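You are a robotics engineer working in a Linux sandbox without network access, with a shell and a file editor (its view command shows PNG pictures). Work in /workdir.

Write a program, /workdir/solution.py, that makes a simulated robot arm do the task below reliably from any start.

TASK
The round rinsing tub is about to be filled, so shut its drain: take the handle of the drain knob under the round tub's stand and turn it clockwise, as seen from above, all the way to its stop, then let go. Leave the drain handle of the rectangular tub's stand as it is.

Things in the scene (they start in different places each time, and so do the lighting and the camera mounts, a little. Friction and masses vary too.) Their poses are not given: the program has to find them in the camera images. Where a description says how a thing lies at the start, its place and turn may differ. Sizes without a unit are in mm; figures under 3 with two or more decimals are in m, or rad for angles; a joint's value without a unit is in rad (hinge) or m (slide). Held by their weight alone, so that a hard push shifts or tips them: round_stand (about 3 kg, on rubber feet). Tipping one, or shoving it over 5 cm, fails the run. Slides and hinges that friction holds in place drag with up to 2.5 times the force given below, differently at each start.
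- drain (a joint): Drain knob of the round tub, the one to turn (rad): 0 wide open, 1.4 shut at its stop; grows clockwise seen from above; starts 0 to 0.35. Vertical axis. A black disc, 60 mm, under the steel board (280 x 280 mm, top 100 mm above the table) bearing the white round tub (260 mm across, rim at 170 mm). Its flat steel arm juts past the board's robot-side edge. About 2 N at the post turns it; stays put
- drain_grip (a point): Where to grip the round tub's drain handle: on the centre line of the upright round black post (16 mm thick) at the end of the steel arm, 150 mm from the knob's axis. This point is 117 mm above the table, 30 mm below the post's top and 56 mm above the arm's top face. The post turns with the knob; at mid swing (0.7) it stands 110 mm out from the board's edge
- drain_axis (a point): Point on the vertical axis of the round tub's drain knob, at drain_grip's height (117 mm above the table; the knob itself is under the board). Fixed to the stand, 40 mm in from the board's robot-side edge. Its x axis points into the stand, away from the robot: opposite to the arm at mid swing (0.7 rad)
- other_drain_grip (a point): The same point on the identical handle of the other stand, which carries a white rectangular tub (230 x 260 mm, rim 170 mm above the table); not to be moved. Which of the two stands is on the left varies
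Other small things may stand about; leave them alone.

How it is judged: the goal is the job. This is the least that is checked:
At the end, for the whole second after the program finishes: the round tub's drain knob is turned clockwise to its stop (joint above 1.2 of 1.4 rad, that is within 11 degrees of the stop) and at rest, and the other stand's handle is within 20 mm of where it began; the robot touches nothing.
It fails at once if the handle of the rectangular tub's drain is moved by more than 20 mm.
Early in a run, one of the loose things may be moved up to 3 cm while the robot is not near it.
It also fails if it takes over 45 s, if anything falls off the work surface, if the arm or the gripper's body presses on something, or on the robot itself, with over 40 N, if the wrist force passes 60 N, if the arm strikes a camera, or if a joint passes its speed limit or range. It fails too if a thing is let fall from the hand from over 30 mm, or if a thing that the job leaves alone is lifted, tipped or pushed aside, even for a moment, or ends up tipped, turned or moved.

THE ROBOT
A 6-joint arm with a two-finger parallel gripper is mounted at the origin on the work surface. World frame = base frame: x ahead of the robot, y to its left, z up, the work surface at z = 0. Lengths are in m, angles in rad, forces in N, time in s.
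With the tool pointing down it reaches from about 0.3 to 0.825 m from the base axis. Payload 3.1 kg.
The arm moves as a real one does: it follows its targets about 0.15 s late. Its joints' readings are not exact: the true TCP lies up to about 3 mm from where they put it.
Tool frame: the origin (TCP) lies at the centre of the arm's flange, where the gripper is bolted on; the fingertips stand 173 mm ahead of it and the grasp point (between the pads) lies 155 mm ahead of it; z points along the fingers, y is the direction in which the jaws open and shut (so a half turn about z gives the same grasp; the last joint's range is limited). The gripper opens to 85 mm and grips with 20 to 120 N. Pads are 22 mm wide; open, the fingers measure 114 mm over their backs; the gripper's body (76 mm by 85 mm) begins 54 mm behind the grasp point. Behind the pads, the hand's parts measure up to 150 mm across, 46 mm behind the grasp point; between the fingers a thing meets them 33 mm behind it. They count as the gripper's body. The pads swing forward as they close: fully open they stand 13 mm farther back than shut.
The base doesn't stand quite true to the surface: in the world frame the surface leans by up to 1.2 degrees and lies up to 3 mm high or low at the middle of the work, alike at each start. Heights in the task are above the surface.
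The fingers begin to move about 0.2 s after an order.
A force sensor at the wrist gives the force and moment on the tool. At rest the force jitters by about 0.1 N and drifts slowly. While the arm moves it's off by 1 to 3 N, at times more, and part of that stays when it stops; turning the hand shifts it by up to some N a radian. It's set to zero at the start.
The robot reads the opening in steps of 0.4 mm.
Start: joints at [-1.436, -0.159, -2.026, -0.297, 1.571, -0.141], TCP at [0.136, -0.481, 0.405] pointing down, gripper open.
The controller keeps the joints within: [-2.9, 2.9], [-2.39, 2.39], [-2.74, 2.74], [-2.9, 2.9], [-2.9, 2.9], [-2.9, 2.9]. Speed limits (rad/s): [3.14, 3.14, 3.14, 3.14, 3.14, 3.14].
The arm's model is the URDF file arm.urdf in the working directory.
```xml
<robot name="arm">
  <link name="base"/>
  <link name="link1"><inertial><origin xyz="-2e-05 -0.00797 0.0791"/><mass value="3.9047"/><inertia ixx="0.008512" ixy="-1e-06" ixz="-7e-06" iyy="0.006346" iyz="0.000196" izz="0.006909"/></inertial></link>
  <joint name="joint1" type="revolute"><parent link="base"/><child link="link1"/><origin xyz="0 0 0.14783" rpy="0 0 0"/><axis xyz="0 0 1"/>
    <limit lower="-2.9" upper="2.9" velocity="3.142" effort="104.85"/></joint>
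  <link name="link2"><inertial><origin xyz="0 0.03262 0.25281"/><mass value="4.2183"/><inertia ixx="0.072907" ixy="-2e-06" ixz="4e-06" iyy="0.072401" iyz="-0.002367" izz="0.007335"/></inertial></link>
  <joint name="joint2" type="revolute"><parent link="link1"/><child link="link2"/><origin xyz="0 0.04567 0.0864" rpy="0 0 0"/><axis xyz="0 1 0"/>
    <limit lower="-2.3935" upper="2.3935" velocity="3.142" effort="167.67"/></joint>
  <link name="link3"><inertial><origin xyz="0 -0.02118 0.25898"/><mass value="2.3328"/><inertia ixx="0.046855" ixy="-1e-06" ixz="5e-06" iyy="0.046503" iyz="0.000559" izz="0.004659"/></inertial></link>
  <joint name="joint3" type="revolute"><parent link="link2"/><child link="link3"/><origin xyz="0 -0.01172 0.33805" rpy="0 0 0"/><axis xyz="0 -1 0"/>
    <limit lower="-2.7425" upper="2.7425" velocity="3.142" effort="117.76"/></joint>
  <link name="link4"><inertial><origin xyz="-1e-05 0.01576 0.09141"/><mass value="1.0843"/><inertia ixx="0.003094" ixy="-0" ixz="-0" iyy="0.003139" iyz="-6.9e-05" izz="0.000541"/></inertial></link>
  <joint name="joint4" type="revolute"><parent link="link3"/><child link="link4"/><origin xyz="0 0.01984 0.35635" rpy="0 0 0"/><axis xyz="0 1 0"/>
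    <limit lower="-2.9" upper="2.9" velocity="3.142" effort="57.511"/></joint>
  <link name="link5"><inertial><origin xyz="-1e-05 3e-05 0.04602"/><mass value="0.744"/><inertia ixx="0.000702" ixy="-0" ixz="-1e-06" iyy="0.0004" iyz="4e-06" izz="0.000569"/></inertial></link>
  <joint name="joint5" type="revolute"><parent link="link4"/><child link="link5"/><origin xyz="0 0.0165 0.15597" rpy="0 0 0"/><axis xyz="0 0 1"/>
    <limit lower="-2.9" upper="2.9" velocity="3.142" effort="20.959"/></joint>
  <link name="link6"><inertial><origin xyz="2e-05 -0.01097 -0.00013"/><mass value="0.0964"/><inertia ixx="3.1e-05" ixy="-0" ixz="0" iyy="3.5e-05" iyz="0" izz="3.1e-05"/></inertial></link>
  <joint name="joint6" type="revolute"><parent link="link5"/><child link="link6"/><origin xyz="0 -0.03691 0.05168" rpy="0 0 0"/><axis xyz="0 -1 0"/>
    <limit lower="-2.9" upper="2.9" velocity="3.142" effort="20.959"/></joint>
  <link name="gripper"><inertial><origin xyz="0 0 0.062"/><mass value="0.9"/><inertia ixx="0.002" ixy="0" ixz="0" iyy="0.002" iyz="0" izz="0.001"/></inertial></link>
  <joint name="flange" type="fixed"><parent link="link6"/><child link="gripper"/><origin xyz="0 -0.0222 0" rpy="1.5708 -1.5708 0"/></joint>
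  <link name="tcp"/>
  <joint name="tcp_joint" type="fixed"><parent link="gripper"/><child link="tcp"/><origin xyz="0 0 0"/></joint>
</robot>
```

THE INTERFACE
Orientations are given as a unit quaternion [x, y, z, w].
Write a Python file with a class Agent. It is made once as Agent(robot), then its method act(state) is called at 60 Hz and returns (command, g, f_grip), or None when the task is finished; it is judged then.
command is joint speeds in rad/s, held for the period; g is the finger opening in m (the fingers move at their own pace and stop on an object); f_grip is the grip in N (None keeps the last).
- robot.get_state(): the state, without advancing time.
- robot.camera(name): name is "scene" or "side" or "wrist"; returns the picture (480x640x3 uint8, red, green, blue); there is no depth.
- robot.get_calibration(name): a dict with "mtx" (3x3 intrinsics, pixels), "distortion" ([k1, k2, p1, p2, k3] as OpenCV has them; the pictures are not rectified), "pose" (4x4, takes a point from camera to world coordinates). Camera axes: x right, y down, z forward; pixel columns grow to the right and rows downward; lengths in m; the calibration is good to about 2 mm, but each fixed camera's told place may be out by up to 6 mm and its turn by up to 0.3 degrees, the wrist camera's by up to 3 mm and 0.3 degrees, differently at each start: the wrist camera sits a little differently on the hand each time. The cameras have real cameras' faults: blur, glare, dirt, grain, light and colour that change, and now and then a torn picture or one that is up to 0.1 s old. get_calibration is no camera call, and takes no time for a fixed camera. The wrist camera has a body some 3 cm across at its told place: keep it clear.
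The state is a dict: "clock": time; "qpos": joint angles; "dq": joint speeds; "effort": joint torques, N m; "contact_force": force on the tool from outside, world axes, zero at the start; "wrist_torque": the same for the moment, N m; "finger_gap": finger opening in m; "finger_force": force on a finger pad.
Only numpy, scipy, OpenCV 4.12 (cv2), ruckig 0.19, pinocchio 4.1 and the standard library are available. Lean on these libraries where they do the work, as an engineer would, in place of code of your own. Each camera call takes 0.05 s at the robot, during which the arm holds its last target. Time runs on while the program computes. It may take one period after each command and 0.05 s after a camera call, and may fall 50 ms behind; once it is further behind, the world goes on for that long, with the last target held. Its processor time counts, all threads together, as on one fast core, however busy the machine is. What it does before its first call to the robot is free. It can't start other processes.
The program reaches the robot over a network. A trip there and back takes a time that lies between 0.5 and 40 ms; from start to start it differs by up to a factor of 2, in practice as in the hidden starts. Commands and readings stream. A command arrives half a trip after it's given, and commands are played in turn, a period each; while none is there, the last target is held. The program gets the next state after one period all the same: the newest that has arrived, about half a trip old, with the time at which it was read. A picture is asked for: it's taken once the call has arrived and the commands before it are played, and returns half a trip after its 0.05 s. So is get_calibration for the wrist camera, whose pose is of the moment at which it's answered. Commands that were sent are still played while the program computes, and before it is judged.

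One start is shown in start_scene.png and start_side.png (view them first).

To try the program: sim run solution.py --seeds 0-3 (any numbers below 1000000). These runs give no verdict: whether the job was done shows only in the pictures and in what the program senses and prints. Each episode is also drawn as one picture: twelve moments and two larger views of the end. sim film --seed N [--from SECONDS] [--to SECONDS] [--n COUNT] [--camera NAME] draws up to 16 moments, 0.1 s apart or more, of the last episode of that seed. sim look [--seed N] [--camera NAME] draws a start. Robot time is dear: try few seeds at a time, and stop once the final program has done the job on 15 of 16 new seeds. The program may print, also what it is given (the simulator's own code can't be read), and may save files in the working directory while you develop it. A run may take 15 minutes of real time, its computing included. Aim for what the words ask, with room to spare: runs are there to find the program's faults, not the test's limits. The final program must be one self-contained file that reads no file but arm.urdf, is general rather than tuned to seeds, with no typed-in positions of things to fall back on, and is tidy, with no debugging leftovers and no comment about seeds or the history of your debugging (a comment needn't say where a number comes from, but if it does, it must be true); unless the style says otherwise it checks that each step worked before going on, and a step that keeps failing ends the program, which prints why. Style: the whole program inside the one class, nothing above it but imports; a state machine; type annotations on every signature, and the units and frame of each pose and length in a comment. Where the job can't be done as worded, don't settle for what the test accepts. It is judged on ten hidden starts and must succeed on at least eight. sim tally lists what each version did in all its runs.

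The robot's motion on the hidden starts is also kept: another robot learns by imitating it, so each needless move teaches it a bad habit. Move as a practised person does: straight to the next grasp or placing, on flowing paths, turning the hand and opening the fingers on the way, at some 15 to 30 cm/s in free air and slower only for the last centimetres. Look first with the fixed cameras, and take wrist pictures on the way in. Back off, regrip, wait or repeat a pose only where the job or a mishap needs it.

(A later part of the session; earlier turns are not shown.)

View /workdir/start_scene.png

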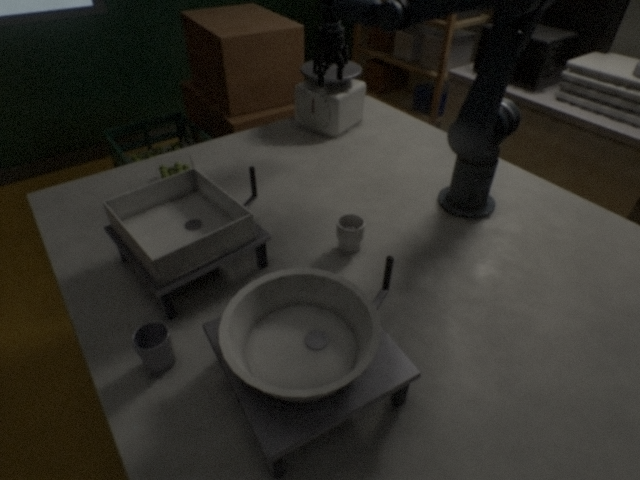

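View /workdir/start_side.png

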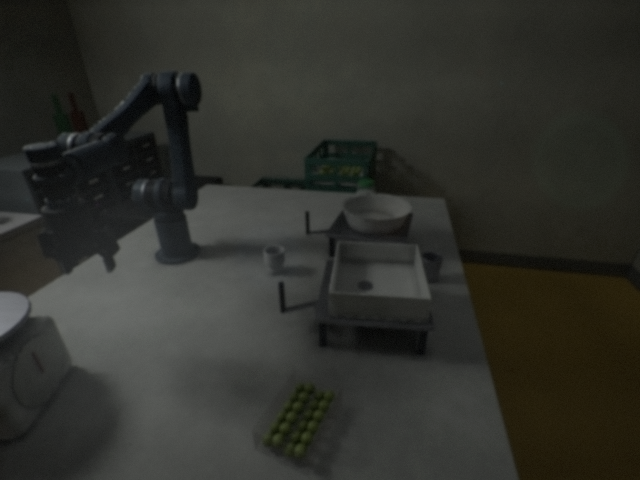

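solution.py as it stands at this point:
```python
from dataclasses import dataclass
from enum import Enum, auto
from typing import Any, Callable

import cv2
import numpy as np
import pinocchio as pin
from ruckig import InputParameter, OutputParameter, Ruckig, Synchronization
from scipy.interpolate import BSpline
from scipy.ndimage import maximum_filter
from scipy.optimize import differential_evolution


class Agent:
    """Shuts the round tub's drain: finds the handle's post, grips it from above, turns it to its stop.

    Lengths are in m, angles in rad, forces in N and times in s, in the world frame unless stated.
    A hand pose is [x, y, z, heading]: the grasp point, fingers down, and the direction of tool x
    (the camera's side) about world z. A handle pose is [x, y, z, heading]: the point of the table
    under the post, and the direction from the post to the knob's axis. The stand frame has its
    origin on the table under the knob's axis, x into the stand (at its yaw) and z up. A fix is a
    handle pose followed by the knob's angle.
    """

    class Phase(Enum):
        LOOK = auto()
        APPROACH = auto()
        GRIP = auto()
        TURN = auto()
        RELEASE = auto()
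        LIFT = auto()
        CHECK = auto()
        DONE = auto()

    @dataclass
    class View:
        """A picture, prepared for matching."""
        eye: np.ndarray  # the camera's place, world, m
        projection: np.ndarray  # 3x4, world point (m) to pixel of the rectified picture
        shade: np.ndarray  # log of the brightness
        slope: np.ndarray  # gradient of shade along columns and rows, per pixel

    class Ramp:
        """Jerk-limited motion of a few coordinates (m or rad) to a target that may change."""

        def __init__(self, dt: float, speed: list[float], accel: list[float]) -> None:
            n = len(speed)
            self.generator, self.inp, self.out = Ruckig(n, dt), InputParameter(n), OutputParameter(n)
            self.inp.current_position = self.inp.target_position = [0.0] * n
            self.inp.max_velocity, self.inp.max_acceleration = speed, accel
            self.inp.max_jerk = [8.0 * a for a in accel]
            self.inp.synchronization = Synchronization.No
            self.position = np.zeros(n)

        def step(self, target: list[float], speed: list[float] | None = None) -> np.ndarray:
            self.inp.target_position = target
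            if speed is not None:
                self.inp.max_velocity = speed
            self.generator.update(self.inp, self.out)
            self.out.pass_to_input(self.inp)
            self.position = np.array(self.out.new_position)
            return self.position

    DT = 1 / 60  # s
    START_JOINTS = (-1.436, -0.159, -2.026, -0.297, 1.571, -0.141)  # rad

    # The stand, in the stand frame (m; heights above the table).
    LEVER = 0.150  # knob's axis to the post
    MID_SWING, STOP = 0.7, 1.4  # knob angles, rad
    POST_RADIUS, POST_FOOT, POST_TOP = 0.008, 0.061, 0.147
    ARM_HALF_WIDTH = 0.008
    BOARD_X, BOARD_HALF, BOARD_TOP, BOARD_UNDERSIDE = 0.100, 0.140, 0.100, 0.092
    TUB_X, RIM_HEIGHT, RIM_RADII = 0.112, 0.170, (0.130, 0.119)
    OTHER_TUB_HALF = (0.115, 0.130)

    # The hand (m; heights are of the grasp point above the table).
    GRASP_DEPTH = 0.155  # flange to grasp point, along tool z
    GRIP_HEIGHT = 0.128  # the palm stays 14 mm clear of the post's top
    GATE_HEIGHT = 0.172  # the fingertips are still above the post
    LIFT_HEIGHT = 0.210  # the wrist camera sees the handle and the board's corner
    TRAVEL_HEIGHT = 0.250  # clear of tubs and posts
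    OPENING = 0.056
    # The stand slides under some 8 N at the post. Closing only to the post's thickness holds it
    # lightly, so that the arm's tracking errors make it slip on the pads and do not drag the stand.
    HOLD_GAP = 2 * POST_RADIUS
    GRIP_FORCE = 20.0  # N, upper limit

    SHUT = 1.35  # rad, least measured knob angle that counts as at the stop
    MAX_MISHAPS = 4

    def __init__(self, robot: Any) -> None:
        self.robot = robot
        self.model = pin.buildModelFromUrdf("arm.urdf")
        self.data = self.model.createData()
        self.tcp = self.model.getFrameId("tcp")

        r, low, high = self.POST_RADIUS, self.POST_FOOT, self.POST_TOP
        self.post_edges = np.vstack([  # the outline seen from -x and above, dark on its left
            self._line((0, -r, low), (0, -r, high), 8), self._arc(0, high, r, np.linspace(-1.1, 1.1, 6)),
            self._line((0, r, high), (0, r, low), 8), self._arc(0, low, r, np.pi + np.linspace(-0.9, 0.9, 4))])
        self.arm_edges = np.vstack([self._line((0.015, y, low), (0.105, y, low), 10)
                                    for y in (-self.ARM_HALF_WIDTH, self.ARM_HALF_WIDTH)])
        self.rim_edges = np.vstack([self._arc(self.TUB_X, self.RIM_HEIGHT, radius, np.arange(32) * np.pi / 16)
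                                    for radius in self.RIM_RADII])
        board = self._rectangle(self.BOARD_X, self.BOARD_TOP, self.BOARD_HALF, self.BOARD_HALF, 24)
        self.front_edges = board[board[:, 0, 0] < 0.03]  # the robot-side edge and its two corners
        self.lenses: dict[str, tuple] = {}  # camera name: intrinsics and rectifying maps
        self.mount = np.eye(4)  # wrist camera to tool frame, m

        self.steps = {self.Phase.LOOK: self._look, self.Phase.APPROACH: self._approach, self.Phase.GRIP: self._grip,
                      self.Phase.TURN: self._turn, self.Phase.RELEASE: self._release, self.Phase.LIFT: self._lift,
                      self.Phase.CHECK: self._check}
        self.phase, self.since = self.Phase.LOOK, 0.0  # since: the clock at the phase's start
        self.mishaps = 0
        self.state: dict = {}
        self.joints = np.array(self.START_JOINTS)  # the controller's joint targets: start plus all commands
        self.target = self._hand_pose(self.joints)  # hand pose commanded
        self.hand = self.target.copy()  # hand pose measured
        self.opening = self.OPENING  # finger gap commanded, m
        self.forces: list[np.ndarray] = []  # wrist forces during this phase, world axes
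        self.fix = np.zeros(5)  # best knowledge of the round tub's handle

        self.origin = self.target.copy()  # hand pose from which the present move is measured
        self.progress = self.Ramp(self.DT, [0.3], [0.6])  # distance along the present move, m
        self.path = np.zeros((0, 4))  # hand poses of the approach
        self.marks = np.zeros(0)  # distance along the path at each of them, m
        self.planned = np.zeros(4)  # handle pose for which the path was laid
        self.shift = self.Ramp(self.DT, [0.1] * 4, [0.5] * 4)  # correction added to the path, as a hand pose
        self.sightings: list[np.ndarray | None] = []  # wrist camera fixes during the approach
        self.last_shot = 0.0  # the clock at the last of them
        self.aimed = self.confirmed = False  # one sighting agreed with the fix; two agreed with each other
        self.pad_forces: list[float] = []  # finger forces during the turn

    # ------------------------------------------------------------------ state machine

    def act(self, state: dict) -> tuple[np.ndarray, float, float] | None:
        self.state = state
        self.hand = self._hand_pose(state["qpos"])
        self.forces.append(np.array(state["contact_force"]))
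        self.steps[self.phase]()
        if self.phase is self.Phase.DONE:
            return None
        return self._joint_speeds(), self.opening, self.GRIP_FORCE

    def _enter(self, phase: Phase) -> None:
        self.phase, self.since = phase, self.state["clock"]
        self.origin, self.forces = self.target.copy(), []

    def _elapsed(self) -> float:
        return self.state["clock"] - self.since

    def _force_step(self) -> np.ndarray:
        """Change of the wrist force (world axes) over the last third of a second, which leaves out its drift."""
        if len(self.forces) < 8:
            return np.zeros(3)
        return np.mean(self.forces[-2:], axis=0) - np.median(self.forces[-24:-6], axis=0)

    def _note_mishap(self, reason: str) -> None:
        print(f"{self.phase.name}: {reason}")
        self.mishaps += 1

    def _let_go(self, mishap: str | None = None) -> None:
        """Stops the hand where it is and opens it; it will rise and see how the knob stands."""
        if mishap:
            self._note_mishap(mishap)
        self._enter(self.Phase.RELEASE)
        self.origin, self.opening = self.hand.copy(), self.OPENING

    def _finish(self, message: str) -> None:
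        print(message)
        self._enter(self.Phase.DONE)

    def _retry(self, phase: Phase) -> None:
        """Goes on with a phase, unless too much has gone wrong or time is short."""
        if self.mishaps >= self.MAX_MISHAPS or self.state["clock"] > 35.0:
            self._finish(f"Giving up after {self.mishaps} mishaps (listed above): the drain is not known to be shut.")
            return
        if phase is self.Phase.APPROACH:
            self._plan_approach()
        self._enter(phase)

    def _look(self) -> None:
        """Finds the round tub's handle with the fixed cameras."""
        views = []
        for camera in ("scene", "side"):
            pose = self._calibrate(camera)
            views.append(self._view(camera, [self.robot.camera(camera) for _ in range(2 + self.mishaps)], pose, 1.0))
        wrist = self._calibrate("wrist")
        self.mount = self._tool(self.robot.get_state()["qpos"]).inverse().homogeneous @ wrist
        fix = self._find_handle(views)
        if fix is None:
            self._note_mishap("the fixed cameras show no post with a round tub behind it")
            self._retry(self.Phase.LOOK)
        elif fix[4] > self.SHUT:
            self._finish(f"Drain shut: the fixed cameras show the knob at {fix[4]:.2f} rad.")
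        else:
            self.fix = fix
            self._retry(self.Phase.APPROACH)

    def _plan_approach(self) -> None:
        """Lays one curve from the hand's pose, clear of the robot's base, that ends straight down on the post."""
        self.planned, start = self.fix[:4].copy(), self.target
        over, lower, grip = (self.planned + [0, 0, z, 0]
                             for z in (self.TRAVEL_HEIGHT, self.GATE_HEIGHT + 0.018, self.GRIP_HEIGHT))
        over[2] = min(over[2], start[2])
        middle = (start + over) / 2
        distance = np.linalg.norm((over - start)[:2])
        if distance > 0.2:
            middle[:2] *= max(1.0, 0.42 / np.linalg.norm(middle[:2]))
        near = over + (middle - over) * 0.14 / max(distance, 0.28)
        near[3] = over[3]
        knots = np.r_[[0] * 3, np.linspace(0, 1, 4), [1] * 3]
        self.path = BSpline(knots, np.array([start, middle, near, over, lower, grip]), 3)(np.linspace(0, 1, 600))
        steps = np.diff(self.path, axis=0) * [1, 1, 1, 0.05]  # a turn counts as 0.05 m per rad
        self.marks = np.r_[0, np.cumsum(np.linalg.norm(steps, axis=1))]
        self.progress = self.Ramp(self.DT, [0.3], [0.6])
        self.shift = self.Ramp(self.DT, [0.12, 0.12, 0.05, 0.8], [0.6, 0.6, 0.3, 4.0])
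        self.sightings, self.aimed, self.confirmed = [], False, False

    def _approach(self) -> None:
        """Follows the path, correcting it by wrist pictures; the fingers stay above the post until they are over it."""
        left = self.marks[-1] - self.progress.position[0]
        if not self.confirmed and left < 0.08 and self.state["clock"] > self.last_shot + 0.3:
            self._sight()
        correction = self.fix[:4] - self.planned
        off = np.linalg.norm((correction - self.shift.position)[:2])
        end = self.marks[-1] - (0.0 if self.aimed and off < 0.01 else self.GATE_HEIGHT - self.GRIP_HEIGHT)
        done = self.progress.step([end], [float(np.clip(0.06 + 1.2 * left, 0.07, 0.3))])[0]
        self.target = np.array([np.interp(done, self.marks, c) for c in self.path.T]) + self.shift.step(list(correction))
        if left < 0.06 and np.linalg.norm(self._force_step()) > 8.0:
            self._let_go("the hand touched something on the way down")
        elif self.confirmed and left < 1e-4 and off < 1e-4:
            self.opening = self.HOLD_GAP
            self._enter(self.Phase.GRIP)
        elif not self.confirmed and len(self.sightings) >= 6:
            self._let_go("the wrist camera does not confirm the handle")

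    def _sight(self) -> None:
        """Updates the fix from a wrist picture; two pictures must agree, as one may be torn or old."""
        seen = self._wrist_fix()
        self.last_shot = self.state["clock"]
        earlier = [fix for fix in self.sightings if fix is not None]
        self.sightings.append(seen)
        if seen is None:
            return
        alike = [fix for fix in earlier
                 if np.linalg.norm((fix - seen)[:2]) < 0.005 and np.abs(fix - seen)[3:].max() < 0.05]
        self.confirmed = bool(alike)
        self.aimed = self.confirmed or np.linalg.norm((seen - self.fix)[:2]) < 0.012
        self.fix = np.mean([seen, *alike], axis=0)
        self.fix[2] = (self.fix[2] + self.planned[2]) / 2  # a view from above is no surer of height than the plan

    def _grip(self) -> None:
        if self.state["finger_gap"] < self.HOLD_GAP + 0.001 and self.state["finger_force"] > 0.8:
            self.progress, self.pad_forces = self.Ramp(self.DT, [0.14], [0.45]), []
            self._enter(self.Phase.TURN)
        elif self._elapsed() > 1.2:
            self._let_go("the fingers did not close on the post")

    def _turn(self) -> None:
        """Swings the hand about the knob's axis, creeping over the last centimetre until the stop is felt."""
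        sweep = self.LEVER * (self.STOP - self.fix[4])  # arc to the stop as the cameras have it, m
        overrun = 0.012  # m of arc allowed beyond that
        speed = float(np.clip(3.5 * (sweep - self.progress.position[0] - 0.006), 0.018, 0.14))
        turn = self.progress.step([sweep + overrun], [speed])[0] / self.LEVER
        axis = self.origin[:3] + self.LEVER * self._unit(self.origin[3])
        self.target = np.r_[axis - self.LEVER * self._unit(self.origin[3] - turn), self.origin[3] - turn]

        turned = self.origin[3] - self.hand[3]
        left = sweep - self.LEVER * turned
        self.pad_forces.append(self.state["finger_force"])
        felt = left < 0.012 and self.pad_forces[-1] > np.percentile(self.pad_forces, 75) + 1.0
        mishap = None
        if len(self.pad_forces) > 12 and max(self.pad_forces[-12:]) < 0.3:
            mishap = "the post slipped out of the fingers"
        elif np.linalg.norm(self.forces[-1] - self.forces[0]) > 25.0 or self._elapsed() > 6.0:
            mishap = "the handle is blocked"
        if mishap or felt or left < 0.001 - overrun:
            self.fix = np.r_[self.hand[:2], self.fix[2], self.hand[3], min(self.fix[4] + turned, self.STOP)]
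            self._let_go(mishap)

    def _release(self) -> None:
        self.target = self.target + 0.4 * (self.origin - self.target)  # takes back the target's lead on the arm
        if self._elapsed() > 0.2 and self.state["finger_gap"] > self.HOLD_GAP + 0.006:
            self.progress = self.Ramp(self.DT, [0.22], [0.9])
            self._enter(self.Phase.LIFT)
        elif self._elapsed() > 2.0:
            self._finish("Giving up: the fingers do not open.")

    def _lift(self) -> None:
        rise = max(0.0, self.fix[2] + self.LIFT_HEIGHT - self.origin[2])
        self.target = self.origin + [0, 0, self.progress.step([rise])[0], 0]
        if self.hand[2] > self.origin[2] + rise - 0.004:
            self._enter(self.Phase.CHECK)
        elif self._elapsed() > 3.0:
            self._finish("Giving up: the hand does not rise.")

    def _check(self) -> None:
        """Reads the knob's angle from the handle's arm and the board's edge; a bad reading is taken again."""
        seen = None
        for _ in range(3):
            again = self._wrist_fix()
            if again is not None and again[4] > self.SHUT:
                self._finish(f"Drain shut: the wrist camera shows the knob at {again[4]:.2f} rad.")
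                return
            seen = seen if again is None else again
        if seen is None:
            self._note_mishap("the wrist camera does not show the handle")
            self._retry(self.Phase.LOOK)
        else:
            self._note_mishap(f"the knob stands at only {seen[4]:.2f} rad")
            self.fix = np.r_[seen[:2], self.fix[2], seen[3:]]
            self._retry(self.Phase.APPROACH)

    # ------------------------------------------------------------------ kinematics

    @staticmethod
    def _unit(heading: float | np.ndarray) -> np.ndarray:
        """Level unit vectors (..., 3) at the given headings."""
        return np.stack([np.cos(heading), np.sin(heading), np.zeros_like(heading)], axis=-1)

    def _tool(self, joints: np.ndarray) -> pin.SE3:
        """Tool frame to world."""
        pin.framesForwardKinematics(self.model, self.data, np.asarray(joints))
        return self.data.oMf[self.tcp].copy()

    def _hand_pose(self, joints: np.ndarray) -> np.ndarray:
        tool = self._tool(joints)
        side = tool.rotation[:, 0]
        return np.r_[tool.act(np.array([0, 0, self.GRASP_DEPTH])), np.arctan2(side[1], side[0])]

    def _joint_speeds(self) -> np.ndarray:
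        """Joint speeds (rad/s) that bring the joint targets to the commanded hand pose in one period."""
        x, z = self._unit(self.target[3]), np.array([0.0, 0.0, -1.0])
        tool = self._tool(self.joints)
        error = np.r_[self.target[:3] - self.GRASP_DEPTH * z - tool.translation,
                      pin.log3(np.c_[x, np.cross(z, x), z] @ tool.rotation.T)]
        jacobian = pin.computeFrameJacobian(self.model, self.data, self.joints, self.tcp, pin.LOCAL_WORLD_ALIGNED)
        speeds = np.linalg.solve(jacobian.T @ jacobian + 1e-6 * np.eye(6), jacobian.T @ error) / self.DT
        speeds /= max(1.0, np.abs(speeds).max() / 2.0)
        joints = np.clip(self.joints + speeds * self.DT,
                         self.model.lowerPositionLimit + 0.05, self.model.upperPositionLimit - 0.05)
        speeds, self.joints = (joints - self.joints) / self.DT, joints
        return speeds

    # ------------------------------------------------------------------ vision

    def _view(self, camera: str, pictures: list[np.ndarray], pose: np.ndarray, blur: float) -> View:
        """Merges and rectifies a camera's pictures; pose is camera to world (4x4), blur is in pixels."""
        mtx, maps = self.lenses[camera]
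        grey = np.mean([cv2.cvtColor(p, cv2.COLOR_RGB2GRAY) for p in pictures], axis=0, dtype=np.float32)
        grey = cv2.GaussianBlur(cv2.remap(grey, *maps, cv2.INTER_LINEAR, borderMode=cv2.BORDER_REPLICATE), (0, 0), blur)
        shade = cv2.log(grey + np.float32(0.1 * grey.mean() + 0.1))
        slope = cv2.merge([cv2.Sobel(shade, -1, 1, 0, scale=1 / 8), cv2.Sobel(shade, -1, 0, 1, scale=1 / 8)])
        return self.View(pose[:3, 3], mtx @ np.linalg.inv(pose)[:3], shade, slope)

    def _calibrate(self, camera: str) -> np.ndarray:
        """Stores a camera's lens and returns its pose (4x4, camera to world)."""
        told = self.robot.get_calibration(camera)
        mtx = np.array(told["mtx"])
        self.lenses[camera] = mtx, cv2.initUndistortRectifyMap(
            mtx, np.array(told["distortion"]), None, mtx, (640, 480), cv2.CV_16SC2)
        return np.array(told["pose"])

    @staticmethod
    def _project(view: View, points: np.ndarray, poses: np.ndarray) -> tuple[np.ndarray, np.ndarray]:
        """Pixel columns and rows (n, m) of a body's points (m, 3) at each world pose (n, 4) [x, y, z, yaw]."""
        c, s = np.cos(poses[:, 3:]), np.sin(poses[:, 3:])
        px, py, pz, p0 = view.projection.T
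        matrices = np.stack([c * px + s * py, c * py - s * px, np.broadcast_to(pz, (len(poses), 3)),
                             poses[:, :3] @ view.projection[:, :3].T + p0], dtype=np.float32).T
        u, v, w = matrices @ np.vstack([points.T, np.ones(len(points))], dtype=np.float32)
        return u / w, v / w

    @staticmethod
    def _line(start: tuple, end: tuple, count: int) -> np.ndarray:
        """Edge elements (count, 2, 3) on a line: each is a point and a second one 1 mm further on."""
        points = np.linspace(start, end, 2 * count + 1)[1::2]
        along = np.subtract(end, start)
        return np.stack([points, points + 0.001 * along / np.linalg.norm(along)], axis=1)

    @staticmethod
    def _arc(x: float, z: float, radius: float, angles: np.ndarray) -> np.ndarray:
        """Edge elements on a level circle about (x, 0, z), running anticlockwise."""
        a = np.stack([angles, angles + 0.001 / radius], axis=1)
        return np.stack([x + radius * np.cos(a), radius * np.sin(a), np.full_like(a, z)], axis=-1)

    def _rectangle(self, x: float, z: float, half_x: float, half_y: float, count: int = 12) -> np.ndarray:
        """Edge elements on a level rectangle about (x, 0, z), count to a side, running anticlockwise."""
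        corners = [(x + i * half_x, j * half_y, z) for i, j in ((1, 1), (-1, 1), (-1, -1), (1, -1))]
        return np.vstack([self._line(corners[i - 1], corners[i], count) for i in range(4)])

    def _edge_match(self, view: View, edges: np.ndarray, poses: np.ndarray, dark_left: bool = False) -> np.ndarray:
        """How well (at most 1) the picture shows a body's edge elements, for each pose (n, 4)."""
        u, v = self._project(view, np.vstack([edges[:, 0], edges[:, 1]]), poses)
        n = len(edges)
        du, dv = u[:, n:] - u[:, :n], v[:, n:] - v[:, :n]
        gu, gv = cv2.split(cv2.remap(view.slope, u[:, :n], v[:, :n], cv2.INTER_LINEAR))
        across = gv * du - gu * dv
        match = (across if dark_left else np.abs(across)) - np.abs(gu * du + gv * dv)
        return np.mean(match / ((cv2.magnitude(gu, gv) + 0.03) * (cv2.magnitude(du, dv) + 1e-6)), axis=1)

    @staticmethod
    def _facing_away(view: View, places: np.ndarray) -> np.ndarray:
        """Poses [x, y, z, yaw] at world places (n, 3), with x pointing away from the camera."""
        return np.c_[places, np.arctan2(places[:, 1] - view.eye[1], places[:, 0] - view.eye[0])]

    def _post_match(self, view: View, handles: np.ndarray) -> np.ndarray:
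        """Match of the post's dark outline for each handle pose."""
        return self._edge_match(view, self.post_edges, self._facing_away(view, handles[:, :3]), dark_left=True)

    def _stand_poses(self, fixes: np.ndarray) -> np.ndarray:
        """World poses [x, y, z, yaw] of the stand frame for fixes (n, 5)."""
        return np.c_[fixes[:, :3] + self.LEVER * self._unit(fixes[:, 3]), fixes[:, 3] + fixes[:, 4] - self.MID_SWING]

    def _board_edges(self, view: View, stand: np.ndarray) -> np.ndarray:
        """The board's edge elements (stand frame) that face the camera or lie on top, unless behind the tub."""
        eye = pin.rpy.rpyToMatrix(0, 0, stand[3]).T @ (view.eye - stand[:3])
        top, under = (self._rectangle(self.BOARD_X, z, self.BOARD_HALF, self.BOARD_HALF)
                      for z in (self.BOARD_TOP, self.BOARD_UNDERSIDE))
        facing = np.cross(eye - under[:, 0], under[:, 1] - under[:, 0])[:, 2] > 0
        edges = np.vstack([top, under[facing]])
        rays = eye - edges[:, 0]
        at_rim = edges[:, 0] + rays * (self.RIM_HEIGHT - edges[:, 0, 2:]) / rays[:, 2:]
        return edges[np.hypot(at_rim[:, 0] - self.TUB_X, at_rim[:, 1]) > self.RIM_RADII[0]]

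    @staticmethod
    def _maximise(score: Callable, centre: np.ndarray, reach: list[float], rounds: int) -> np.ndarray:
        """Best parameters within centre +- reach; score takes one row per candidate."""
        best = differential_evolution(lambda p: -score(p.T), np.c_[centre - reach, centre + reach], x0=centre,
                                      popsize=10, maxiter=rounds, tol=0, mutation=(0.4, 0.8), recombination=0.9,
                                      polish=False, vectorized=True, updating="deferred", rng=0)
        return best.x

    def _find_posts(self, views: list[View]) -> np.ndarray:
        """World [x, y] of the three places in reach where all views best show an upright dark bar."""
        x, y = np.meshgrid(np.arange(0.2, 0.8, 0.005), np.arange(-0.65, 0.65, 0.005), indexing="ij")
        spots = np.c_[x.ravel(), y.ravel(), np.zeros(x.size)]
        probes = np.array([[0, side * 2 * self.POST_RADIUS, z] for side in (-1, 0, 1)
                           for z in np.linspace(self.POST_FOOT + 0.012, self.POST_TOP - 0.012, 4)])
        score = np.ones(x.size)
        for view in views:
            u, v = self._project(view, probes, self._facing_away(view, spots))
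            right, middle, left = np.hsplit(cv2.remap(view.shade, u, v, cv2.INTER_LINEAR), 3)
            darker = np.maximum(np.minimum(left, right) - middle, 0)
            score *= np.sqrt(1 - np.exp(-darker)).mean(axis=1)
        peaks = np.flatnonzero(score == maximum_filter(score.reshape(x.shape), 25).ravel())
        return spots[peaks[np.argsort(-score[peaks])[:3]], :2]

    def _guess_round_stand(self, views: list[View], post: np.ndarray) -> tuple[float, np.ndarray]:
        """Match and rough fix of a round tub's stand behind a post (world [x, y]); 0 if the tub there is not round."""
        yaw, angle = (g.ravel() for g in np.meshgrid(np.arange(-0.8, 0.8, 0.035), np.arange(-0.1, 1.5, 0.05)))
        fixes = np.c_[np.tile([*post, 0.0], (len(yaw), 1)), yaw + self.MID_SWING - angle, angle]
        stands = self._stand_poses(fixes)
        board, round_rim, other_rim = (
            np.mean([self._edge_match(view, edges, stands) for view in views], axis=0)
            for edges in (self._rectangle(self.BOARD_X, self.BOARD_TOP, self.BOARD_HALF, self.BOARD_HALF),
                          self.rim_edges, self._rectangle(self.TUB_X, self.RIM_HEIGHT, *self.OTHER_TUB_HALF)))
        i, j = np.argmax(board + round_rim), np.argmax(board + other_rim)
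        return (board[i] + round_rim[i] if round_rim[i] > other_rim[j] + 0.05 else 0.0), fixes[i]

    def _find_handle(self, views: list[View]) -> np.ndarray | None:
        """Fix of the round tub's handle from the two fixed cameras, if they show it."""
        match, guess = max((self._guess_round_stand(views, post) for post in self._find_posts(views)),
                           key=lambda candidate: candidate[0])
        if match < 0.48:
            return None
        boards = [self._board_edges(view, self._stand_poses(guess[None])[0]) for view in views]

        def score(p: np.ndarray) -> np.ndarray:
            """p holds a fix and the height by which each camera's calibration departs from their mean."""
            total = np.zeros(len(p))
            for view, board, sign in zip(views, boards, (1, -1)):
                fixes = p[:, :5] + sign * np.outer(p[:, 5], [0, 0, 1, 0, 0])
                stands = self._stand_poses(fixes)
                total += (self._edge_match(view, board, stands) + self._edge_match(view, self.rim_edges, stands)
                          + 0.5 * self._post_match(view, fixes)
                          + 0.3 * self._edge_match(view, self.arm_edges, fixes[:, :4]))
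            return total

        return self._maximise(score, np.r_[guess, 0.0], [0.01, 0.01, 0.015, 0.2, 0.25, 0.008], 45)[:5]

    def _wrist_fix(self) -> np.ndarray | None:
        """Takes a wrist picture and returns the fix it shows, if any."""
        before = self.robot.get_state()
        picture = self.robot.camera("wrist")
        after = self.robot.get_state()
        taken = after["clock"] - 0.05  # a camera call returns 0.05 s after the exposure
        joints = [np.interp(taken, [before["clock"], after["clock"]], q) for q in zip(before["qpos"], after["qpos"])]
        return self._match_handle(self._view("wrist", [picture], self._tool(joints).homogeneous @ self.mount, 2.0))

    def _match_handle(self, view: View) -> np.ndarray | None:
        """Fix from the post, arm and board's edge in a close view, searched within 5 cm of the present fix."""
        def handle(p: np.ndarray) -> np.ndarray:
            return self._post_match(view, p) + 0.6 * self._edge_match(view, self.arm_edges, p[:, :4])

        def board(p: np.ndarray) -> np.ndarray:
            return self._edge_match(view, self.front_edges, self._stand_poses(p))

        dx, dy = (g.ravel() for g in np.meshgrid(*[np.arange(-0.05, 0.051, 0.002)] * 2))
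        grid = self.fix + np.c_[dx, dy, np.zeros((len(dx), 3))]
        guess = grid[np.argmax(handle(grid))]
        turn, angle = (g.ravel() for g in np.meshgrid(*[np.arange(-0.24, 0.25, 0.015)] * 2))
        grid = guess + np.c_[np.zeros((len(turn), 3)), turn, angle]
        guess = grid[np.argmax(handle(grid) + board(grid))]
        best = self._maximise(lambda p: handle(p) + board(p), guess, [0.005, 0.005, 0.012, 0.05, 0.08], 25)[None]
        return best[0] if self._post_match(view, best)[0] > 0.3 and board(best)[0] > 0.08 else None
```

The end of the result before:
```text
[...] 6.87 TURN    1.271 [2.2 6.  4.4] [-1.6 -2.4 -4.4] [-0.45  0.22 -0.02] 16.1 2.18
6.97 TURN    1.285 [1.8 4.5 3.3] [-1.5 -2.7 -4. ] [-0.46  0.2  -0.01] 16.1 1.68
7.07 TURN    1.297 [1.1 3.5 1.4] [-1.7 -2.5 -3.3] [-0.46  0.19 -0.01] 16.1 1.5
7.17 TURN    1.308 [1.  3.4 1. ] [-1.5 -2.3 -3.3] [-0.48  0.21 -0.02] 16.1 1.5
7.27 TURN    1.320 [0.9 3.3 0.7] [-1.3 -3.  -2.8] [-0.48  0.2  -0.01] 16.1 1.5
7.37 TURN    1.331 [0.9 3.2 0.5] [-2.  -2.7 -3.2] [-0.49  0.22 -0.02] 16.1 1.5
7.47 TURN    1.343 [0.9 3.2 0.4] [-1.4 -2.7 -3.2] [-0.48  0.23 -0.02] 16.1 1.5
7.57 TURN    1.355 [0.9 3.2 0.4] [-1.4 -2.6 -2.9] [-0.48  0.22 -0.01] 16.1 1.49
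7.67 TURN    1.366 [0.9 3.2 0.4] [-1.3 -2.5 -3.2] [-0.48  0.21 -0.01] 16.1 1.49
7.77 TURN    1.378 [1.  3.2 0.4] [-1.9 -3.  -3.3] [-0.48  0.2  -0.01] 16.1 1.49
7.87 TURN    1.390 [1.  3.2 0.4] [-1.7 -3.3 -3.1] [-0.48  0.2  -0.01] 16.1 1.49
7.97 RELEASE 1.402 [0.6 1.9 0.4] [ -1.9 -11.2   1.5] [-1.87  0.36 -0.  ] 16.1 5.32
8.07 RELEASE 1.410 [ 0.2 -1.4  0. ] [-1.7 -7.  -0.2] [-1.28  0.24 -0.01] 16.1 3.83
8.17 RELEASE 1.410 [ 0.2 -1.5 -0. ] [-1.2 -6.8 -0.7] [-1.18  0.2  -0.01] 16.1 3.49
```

```bash
cd /workdir; python - <<'E'
s=open('solution.py').read()
def rep(a,b):
    global s
    assert a in s,a
    s=s.replace(a,b)
rep("    GRIP_HEIGHT = 0.128  # the palm stays 14 mm clear of the post's top\n","    GRIP_HEIGHT = 0.135\n    SINK = 0.012  # most the hand slides down the post in the turn; the palm stays 9 mm clear of its top\n")
rep('''        """Swings the hand about the knob's axis, creeping over the last centimetre until the stop is felt."""
''','''        """Swings the hand about the knob's axis, creeping over the last centimetre until the stop is felt.

        Near the stop the hand also sinks, so that the pads' friction presses the stand onto its feet.
        """
''')
rep('''        speed = float(np.clip(3.5 * (sweep - self.progress.position[0] - 0.006), 0.018, 0.14))
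        turn = self.progress.step([sweep + overrun], [speed])[0] / self.LEVER
        axis = self.origin[:3] + self.LEVER * self._unit(self.origin[3])
        self.target = np.r_[axis - self.LEVER * self._unit(self.origin[3] - turn), self.origin[3] - turn]
''','''        ahead = sweep - self.progress.position[0]
        arc, sink = self.progress.step([sweep + overrun, self.SINK if ahead < 0.04 else 0.0],
                                       [float(np.clip(3.5 * (ahead - 0.002), 0.018, 0.14)), 0.007])
        axis = self.origin[:3] + self.LEVER * self._unit(self.origin[3]) - [0, 0, sink]
        heading = self.origin[3] - arc / self.LEVER
        self.target = np.r_[axis - self.LEVER * self._unit(heading), heading]
''')
rep("self.Ramp(self.DT, [0.14], [0.45])","self.Ramp(self.DT, [0.14, 0.007], [0.45, 0.1])")
rep('''        felt = left < 0.012 and self.pad_forces[-1] > np.percentile(self.pad_forces, 75) + 1.0
''','''        resistance = self._force_step() @ self._unit(self.hand[3] - np.pi / 2)
        felt = left < 0.012 and resistance > 2.0 and self.pad_forces[-1] > np.median(self.pad_forces[-24:]) + 0.6
''')
open('solution.py','w').write(s)
s=open('tail.txt').read()
s=s.replace("        if st['clock']>CUT","        if ph.name=='TURN' and s.phase is not ph: print('   pad', np.round(s.pad_forces[-30::3],1), round(s.pad_forces[-1],1))\n        if st['clock']>CUT")
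open('tail.txt','w').write(s)
E
cat solution.py tail.txt > dev.py; sim run dev.py --seeds 3,14-18 2>&1 | grep -v -e LIFT -e CHECK -e DONE -e drawn
```

```text
seed 3: ran (9.37 s, 0.1 s of it while the program computed)
  peaks (forces smoothed over 0.04 s; joint_speed as a share of its limit): {'wrist_N': 13.44, 'joint_speed': 0.44}
  printed:
    0.0 APPROACH [ 0.1362 -0.4774  0.2419 -1.2949] [ 0.5187 -0.3695 -0.0031  0.8078  0.0198]
       wrist (array([ 0.5168, -0.3719, -0.0017,  0.8147,  0.021 ]), 'yaw', 0.136, 'axis', array([ 0.6197, -0.2628]), 'post/board', array([0.62], dtype=float32), array([0.24], dtype=float32))
       wrist (array([ 0.5167, -0.3722, -0.    ,  0.8164,  0.0014]), 'yaw', 0.118, 'axis', array([ 0.6195, -0.2629]), 'post/board', array([0.66], dtype=float32), array([0.28], dtype=float32))
    3.32 GRIP [ 0.5167 -0.3718  0.1389  0.8157] [ 0.5167 -0.372  -0.0019  0.8155  0.0112]
    3.82 TURN [ 0.5163 -0.372   0.1328  0.8155] [ 0.5167 -0.372  -0.0019  0.8155  0.0112]
    6.73 RELEASE [ 0.4934 -0.1801  0.1229 -0.6199] [ 0.4934 -0.1801 -0.0019 -0.6199  1.4   ]
       pad [2.7 2.7 2.6 2.6 2.6 2.6 2.5 2.3 2.3 2.3] 5.2
       wrist (array([ 0.4943, -0.1793, -0.0013, -0.5834,  1.3925]), 'yaw', 0.109, 'axis', array([ 0.6195, -0.262 ]), 'post/board', array([0.67], dtype=float32), array([0.32], dtype=float32))
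    Drain shut: the wrist camera shows the knob at 1.39 rad.
    /workdir/logs/1799217448397125614.pkl
seed 14: ran (8.97 s, 0.12 s of it while the program computed)
  peaks (forces smoothed over 0.04 s; joint_speed as a share of its limit): {'wrist_N': 8.38, 'joint_speed': 0.63}
  printed:
    0.0 APPROACH [ 0.1362 -0.4774  0.2419 -1.2949] [ 0.406  -0.4208 -0.0103  0.6528  0.1241]
       wrist (array([ 0.4076, -0.4237, -0.0072,  0.6147,  0.1807]), 'yaw', 0.095, 'axis', array([ 0.5302, -0.3372]), 'post/board', array([0.65], dtype=float32), array([0.21], dtype=float32))
       wrist (array([ 0.4052, -0.4248, -0.0099,  0.6054,  0.1915]), 'yaw', 0.097, 'axis', array([ 0.5285, -0.3394]), 'post/board', array([0.71], dtype=float32), array([0.21], dtype=float32))
    2.93 GRIP [ 0.4073 -0.4231  0.1312  0.6126] [ 0.4064 -0.4242 -0.0095  0.6101  0.1861]
    3.43 TURN [ 0.4062 -0.4242  0.1255  0.6102] [ 0.4064 -0.4242 -0.0095  0.6101  0.1861]
    6.3 RELEASE [ 0.4051 -0.2556  0.1174 -0.6788] [ 0.4051 -0.2556 -0.0095 -0.6788  1.4   ]
       pad [3.2 3.3 3.3 3.3 3.3 3.3 3.3 3.4 3.4 3.4] 3.4
       wrist (array([ 0.4018, -0.2523,  0.0001, -0.5713,  1.3542]), 'yaw', 0.083, 'axis', array([ 0.528 , -0.3334]), 'post/board', array([0.66], dtype=float32), array([0.26], dtype=float32))
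    Drain shut: the wrist camera shows the knob at 1.35 rad.
    /workdir/logs/1799217452833024200.pkl
seed 15: ran (14.57 s, 0.07 s of it while the program computed)
  peaks (forces smoothed over 0.04 s; joint_speed as a share of its limit): {'wrist_N': 12.21, 'joint_speed': 0.36}
  printed:
    0.0 APPROACH [ 0.1362 -0.4774  0.2419 -1.2949] [ 0.4492  0.2801 -0.0064  0.4313  0.1275]
       wrist (array([ 0.451 ,  0.2815, -0.0021,  0.4659,  0.121 ]), 'yaw', -0.113, 'axis', array([0.585 , 0.3489]), 'post/board', array([0.58], dtype=float32), array([0.26], dtype=float32))
       wrist (array([ 0.4486,  0.2797, -0.0062,  0.4564,  0.1275]), 'yaw', -0.116, 'axis', array([0.5832, 0.3459]), 'post/board', array([0.56], dtype=float32), array([0.28], dtype=float32))
    4.66 GRIP [0.4487 0.2821 0.1353 0.4645] [ 0.4498  0.2806 -0.0053  0.4612  0.1242]
    GRIP: the fingers did not close on the post
    5.86 RELEASE [0.4502 0.2796 0.1295 0.461 ] [ 0.4498  0.2806 -0.0053  0.4612  0.1242]
       wrist (array([ 0.4483,  0.2798, -0.0091,  0.4467,  0.1297]), 'yaw', -0.124, 'axis', array([0.5836, 0.3446]), 'post/board', array([0.59], dtype=float32), array([0.3], dtype=float32))
       wrist (array([ 0.4483,  0.2799, -0.0089,  0.4463,  0.1295]), 'yaw', -0.124, 'axis', array([0.5836, 0.3446]), 'post/board', array([0.6], dtype=float32), array([0.31], dtype=float32))
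       wrist (array([ 0.4484,  0.28  , -0.0084,  0.4475,  0.1287]), 'yaw', -0.124, 'axis', array([0.5837, 0.3449]), 'post/board', array([0.59], dtype=float32), array([0.31], dtype=float32))
    7.09 APPROACH [0.4498 0.2783 0.2012 0.4591] [ 0.4484  0.28   -0.0053  0.4475  0.1287]
       wrist (array([ 0.4484,  0.28  , -0.0083,  0.4479,  0.1297]), 'yaw', -0.122, 'axis', array([0.5836, 0.3449]), 'post/board', array([0.59], dtype=float32), array([0.32], dtype=float32))
       wrist (array([ 0.4483,  0.2798, -0.0092,  0.4449,  0.1325]), 'yaw', -0.123, 'axis', array([0.5837, 0.3444]), 'post/board', array([0.59], dtype=float32), array([0.31], dtype=float32))
    8.46 GRIP [0.4484 0.2798 0.1343 0.4466] [ 0.4483  0.2799 -0.007   0.4464  0.1311]
    9.32 TURN [0.4487 0.279  0.1278 0.4453] [ 0.4483  0.2799 -0.007   0.4464  0.1311]
    11.97 RELEASE [ 0.484   0.4567  0.1201 -0.8453] [ 0.484   0.4567 -0.007  -0.8453  1.4   ]
       pad [1.4 1.4 1.4 1.4 1.3 1.3 1.3 1.3 1.3 1.3] 4.5
       wrist (array([ 0.4866,  0.4579, -0.0043, -0.8325,  1.3855]), 'yaw', -0.147, 'axis', array([0.5876, 0.347 ]), 'post/board', array([0.57], dtype=float32), array([0.32], dtype=float32))
    Drain shut: the wrist camera shows the knob at 1.39 rad.
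    /workdir/logs/1799217466824722106.pkl
seed 16: ran (16.78 s, 0.1 s of it while the program computed)
  peaks (forces smoothed over 0.04 s; joint_speed as a share of its limit): {'wrist_N': 10.41, 'joint_speed': 0.41}
  printed:
    0.0 APPROACH [ 0.1362 -0.4774  0.2419 -1.2949] [ 0.4707 -0.2494 -0.009   0.3744  0.3161]
       wrist (array([ 0.4691, -0.2546, -0.0049,  0.3419,  0.3816]), 'yaw', 0.023, 'axis', array([ 0.6104, -0.2043]), 'post/board', array([0.67], dtype=float32), array([0.22], dtype=float32))
       wrist (array([ 0.4679, -0.2553, -0.0057,  0.3317,  0.3682]), 'yaw', -0.0, 'axis', array([ 0.6098, -0.2064]), 'post/board', array([0.67], dtype=float32), array([0.22], dtype=float32))
    3.29 GRIP [ 0.4686 -0.2546  0.1337  0.3376] [ 0.4685 -0.255  -0.0071  0.3368  0.3749]
    3.79 TURN [ 0.4684 -0.2548  0.1276  0.337 ] [ 0.4685 -0.255  -0.0071  0.3368  0.3749]
    6.46 RELEASE [ 0.4943 -0.1131  0.1163 -0.762 ] [ 0.4943 -0.1131 -0.0071 -0.762   1.4   ]
       pad [4.4 4.5 4.4 4.5 4.5 4.5 4.5 4.5 4.5 4.5] 4.5
       wrist (array([ 0.4856, -0.1046, -0.0114, -0.6522,  1.2608]), 'yaw', -0.091, 'axis', array([ 0.6048, -0.1957]), 'post/board', array([0.34], dtype=float32), array([0.18], dtype=float32))
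       wrist None
       wrist None
    7.69 APPROACH [ 0.4926 -0.1146  0.1994 -0.7657] [ 0.4856 -0.1046 -0.0071 -0.6522  1.2608]
       wrist None
       wrist (array([ 0.4889, -0.108 , -0.0069, -0.6442,  1.3063]), 'yaw', -0.038, 'axis', array([ 0.6088, -0.198 ]), 'post/board', array([0.31], dtype=float32), array([0.24], dtype=float32))
       wrist (array([ 0.4856, -0.1065, -0.0104, -0.6439,  1.258 ]), 'yaw', -0.086, 'axis', array([ 0.6056, -0.1965]), 'post/board', array([0.34], dtype=float32), array([0.19], dtype=float32))
    9.27 GRIP [ 0.4873 -0.1066  0.1336 -0.6428] [ 0.4872 -0.1072 -0.0079 -0.6441  1.2822]
    9.82 TURN [ 0.4877 -0.1057  0.127  -0.6432] [ 0.4872 -0.1072 -0.0079 -0.6441  1.2822]
    10.23 RELEASE [ 0.4871 -0.1046  0.1224 -0.6884] [ 0.4871 -0.1046 -0.0079 -0.6884  1.3265]
       pad [1.3 1.4 1.4 1.4 1.4 1.4 1.2 0.1 2.4] 2.4
       wrist (array([ 0.4872, -0.1036, -0.0141, -0.665 ,  1.2736]), 'yaw', -0.091, 'axis', array([ 0.6052, -0.1961]), 'post/board', array([0.38], dtype=float32), array([0.21], dtype=float32))
       wrist (array([ 0.4869, -0.1034, -0.0152, -0.6653,  1.2794]), 'yaw', -0.086, 'axis', array([ 0.6049, -0.196 ]), 'post/board', array([0.33], dtype=float32), array([0.18], dtype=float32))
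       wrist (array([ 0.4869, -0.1034, -0.0155, -0.6653,  1.2792]), 'yaw', -0.086, 'axis', array([ 0.6049, -0.196 ]), 'post/board', array([0.34], dtype=float32), array([0.2], dtype=float32))
    11.43 APPROACH [ 0.4859 -0.104   0.1987 -0.688 ] [ 0.4869 -0.1034 -0.0079 -0.6653  1.2792]
       wrist (array([ 0.4923, -0.1061, -0.0024, -0.6723,  1.3578]), 'yaw', -0.015, 'axis', array([ 0.6096, -0.1995]), 'post/board', array([0.33], dtype=float32), array([0.27], dtype=float32))
       wrist None
       wrist None
       wrist (array([ 0.4855, -0.1032, -0.0122, -0.6554,  1.2482]), 'yaw', -0.107, 'axis', array([ 0.6045, -0.1946]), 'post/board', array([0.43], dtype=float32), array([0.16], dtype=float32))
       wrist (array([ 0.4861, -0.1034, -0.0098, -0.6569,  1.2753]), 'yaw', -0.082, 'axis', array([ 0.6049, -0.195 ]), 'post/board', array([0.43], dtype=float32), array([0.16], dtype=float32))
    13.12 GRIP [ 0.487  -0.1041  0.1295 -0.6582] [ 0.4858 -0.1033 -0.0095 -0.6561  1.2618]
    13.68 TURN [ 0.4864 -0.1012  0.125  -0.6537] [ 0.4858 -0.1033 -0.0095 -0.6561  1.2618]
    14.14 RELEASE [ 0.4879 -0.0978  0.1204 -0.7188] [ 0.4879 -0.0978 -0.0095 -0.7188  1.3244]
       pad [0.9 1.  0.9 1.  0.9 0.4 0.1 0.6 2.6 2.7] 2.7
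       wrist (array([ 0.4936, -0.0999, -0.009 , -0.707 ,  1.3626]), 'yaw', -0.044, 'axis', array([ 0.6076, -0.1973]), 'post/board', array([0.37], dtype=float32), array([0.22], dtype=float32))
    Drain shut: the wrist camera shows the knob at 1.36 rad.
    /workdir/logs/1799217479491129541.pkl
seed 17: ran (10.08 s, 0.12 s of it while the program computed)
  peaks (forces smoothed over 0.04 s; joint_speed as a share of its limit): {'wrist_N': 14.5, 'joint_speed': 0.38}
  printed:
    0.0 APPROACH [ 0.1362 -0.4774  0.2419 -1.2949] [ 0.4989  0.0955 -0.0078  0.4713  0.049 ]
       wrist (array([ 0.5019,  0.0999, -0.0072,  0.4586,  0.0684]), 'yaw', -0.173, 'axis', array([0.6364, 0.1663]), 'post/board', array([0.52], dtype=float32), array([0.26], dtype=float32))
       wrist (array([ 0.5003,  0.1004, -0.0084,  0.4546,  0.0969]), 'yaw', -0.149, 'axis', array([0.635 , 0.1663]), 'post/board', array([0.57], dtype=float32), array([0.28], dtype=float32))
    4.2 GRIP [0.5007 0.1019 0.1338 0.4603] [ 0.5011  0.1001 -0.0078  0.4566  0.0827]
    4.7 TURN [0.5007 0.1011 0.127  0.4585] [ 0.5011  0.1001 -0.0078  0.4566  0.0827]
    7.5 RELEASE [ 0.5429  0.2805  0.1186 -0.899 ] [ 0.5429  0.2805 -0.0078 -0.899   1.4   ]
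       pad [2. 2. 2. 2. 2. 2. 2. 2. 2. 2.] 5.7
       wrist (array([ 0.5419,  0.2836, -0.0046, -0.8754,  1.4033]), 'yaw', -0.172, 'axis', array([0.638 , 0.1684]), 'post/board', array([0.62], dtype=float32), array([0.26], dtype=float32))
    Drain shut: the wrist camera shows the knob at 1.40 rad.
    /workdir/logs/1799217479129625382.pkl
seed 18: ran (9.38 s, 0.12 s of it while the program computed)
  peaks (forces smoothed over 0.04 s; joint_speed as a share of its limit): {'wrist_N': 9.61, 'joint_speed': 0.39}
  printed:
    0.0 APPROACH [ 0.1362 -0.4774  0.2419 -1.2949] [ 0.4436 -0.3086 -0.0056  0.4385  0.0129]
       wrist (array([ 0.4433, -0.3183, -0.0057,  0.4138,  0.0564]), 'yaw', -0.23, 'axis', array([ 0.5806, -0.2579]), 'post/board', array([0.59], dtype=float32), array([0.21], dtype=float32))
       wrist (array([ 0.4409, -0.3197, -0.0071,  0.4104,  0.0725]), 'yaw', -0.217, 'axis', array([ 0.5784, -0.2599]), 'post/board', array([0.61], dtype=float32), array([0.22], dtype=float32))
    3.2 GRIP [ 0.4414 -0.3196  0.135   0.4107] [ 0.4421 -0.319  -0.006   0.4121  0.0645]
    3.7 TURN [ 0.4415 -0.3195  0.1289  0.4109] [ 0.4421 -0.319  -0.006   0.4121  0.0645]
    6.77 RELEASE [ 0.4922 -0.1385  0.1171 -0.9969] [ 0.4922 -0.1385 -0.006  -0.9969  1.4   ]
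       pad [4.2 4.2 4.2 4.2 4.2 4.2 4.2 4.2 4.2 4.2] 4.2
       wrist (array([ 0.4879, -0.1333, -0.0061, -0.9171,  1.3535]), 'yaw', -0.264, 'axis', array([ 0.5791, -0.2524]), 'post/board', array([0.32], dtype=float32), array([0.29], dtype=float32))
    Drain shut: the wrist camera shows the knob at 1.35 rad.
    /workdir/logs/1799217483783799825.pkl
6 run
```

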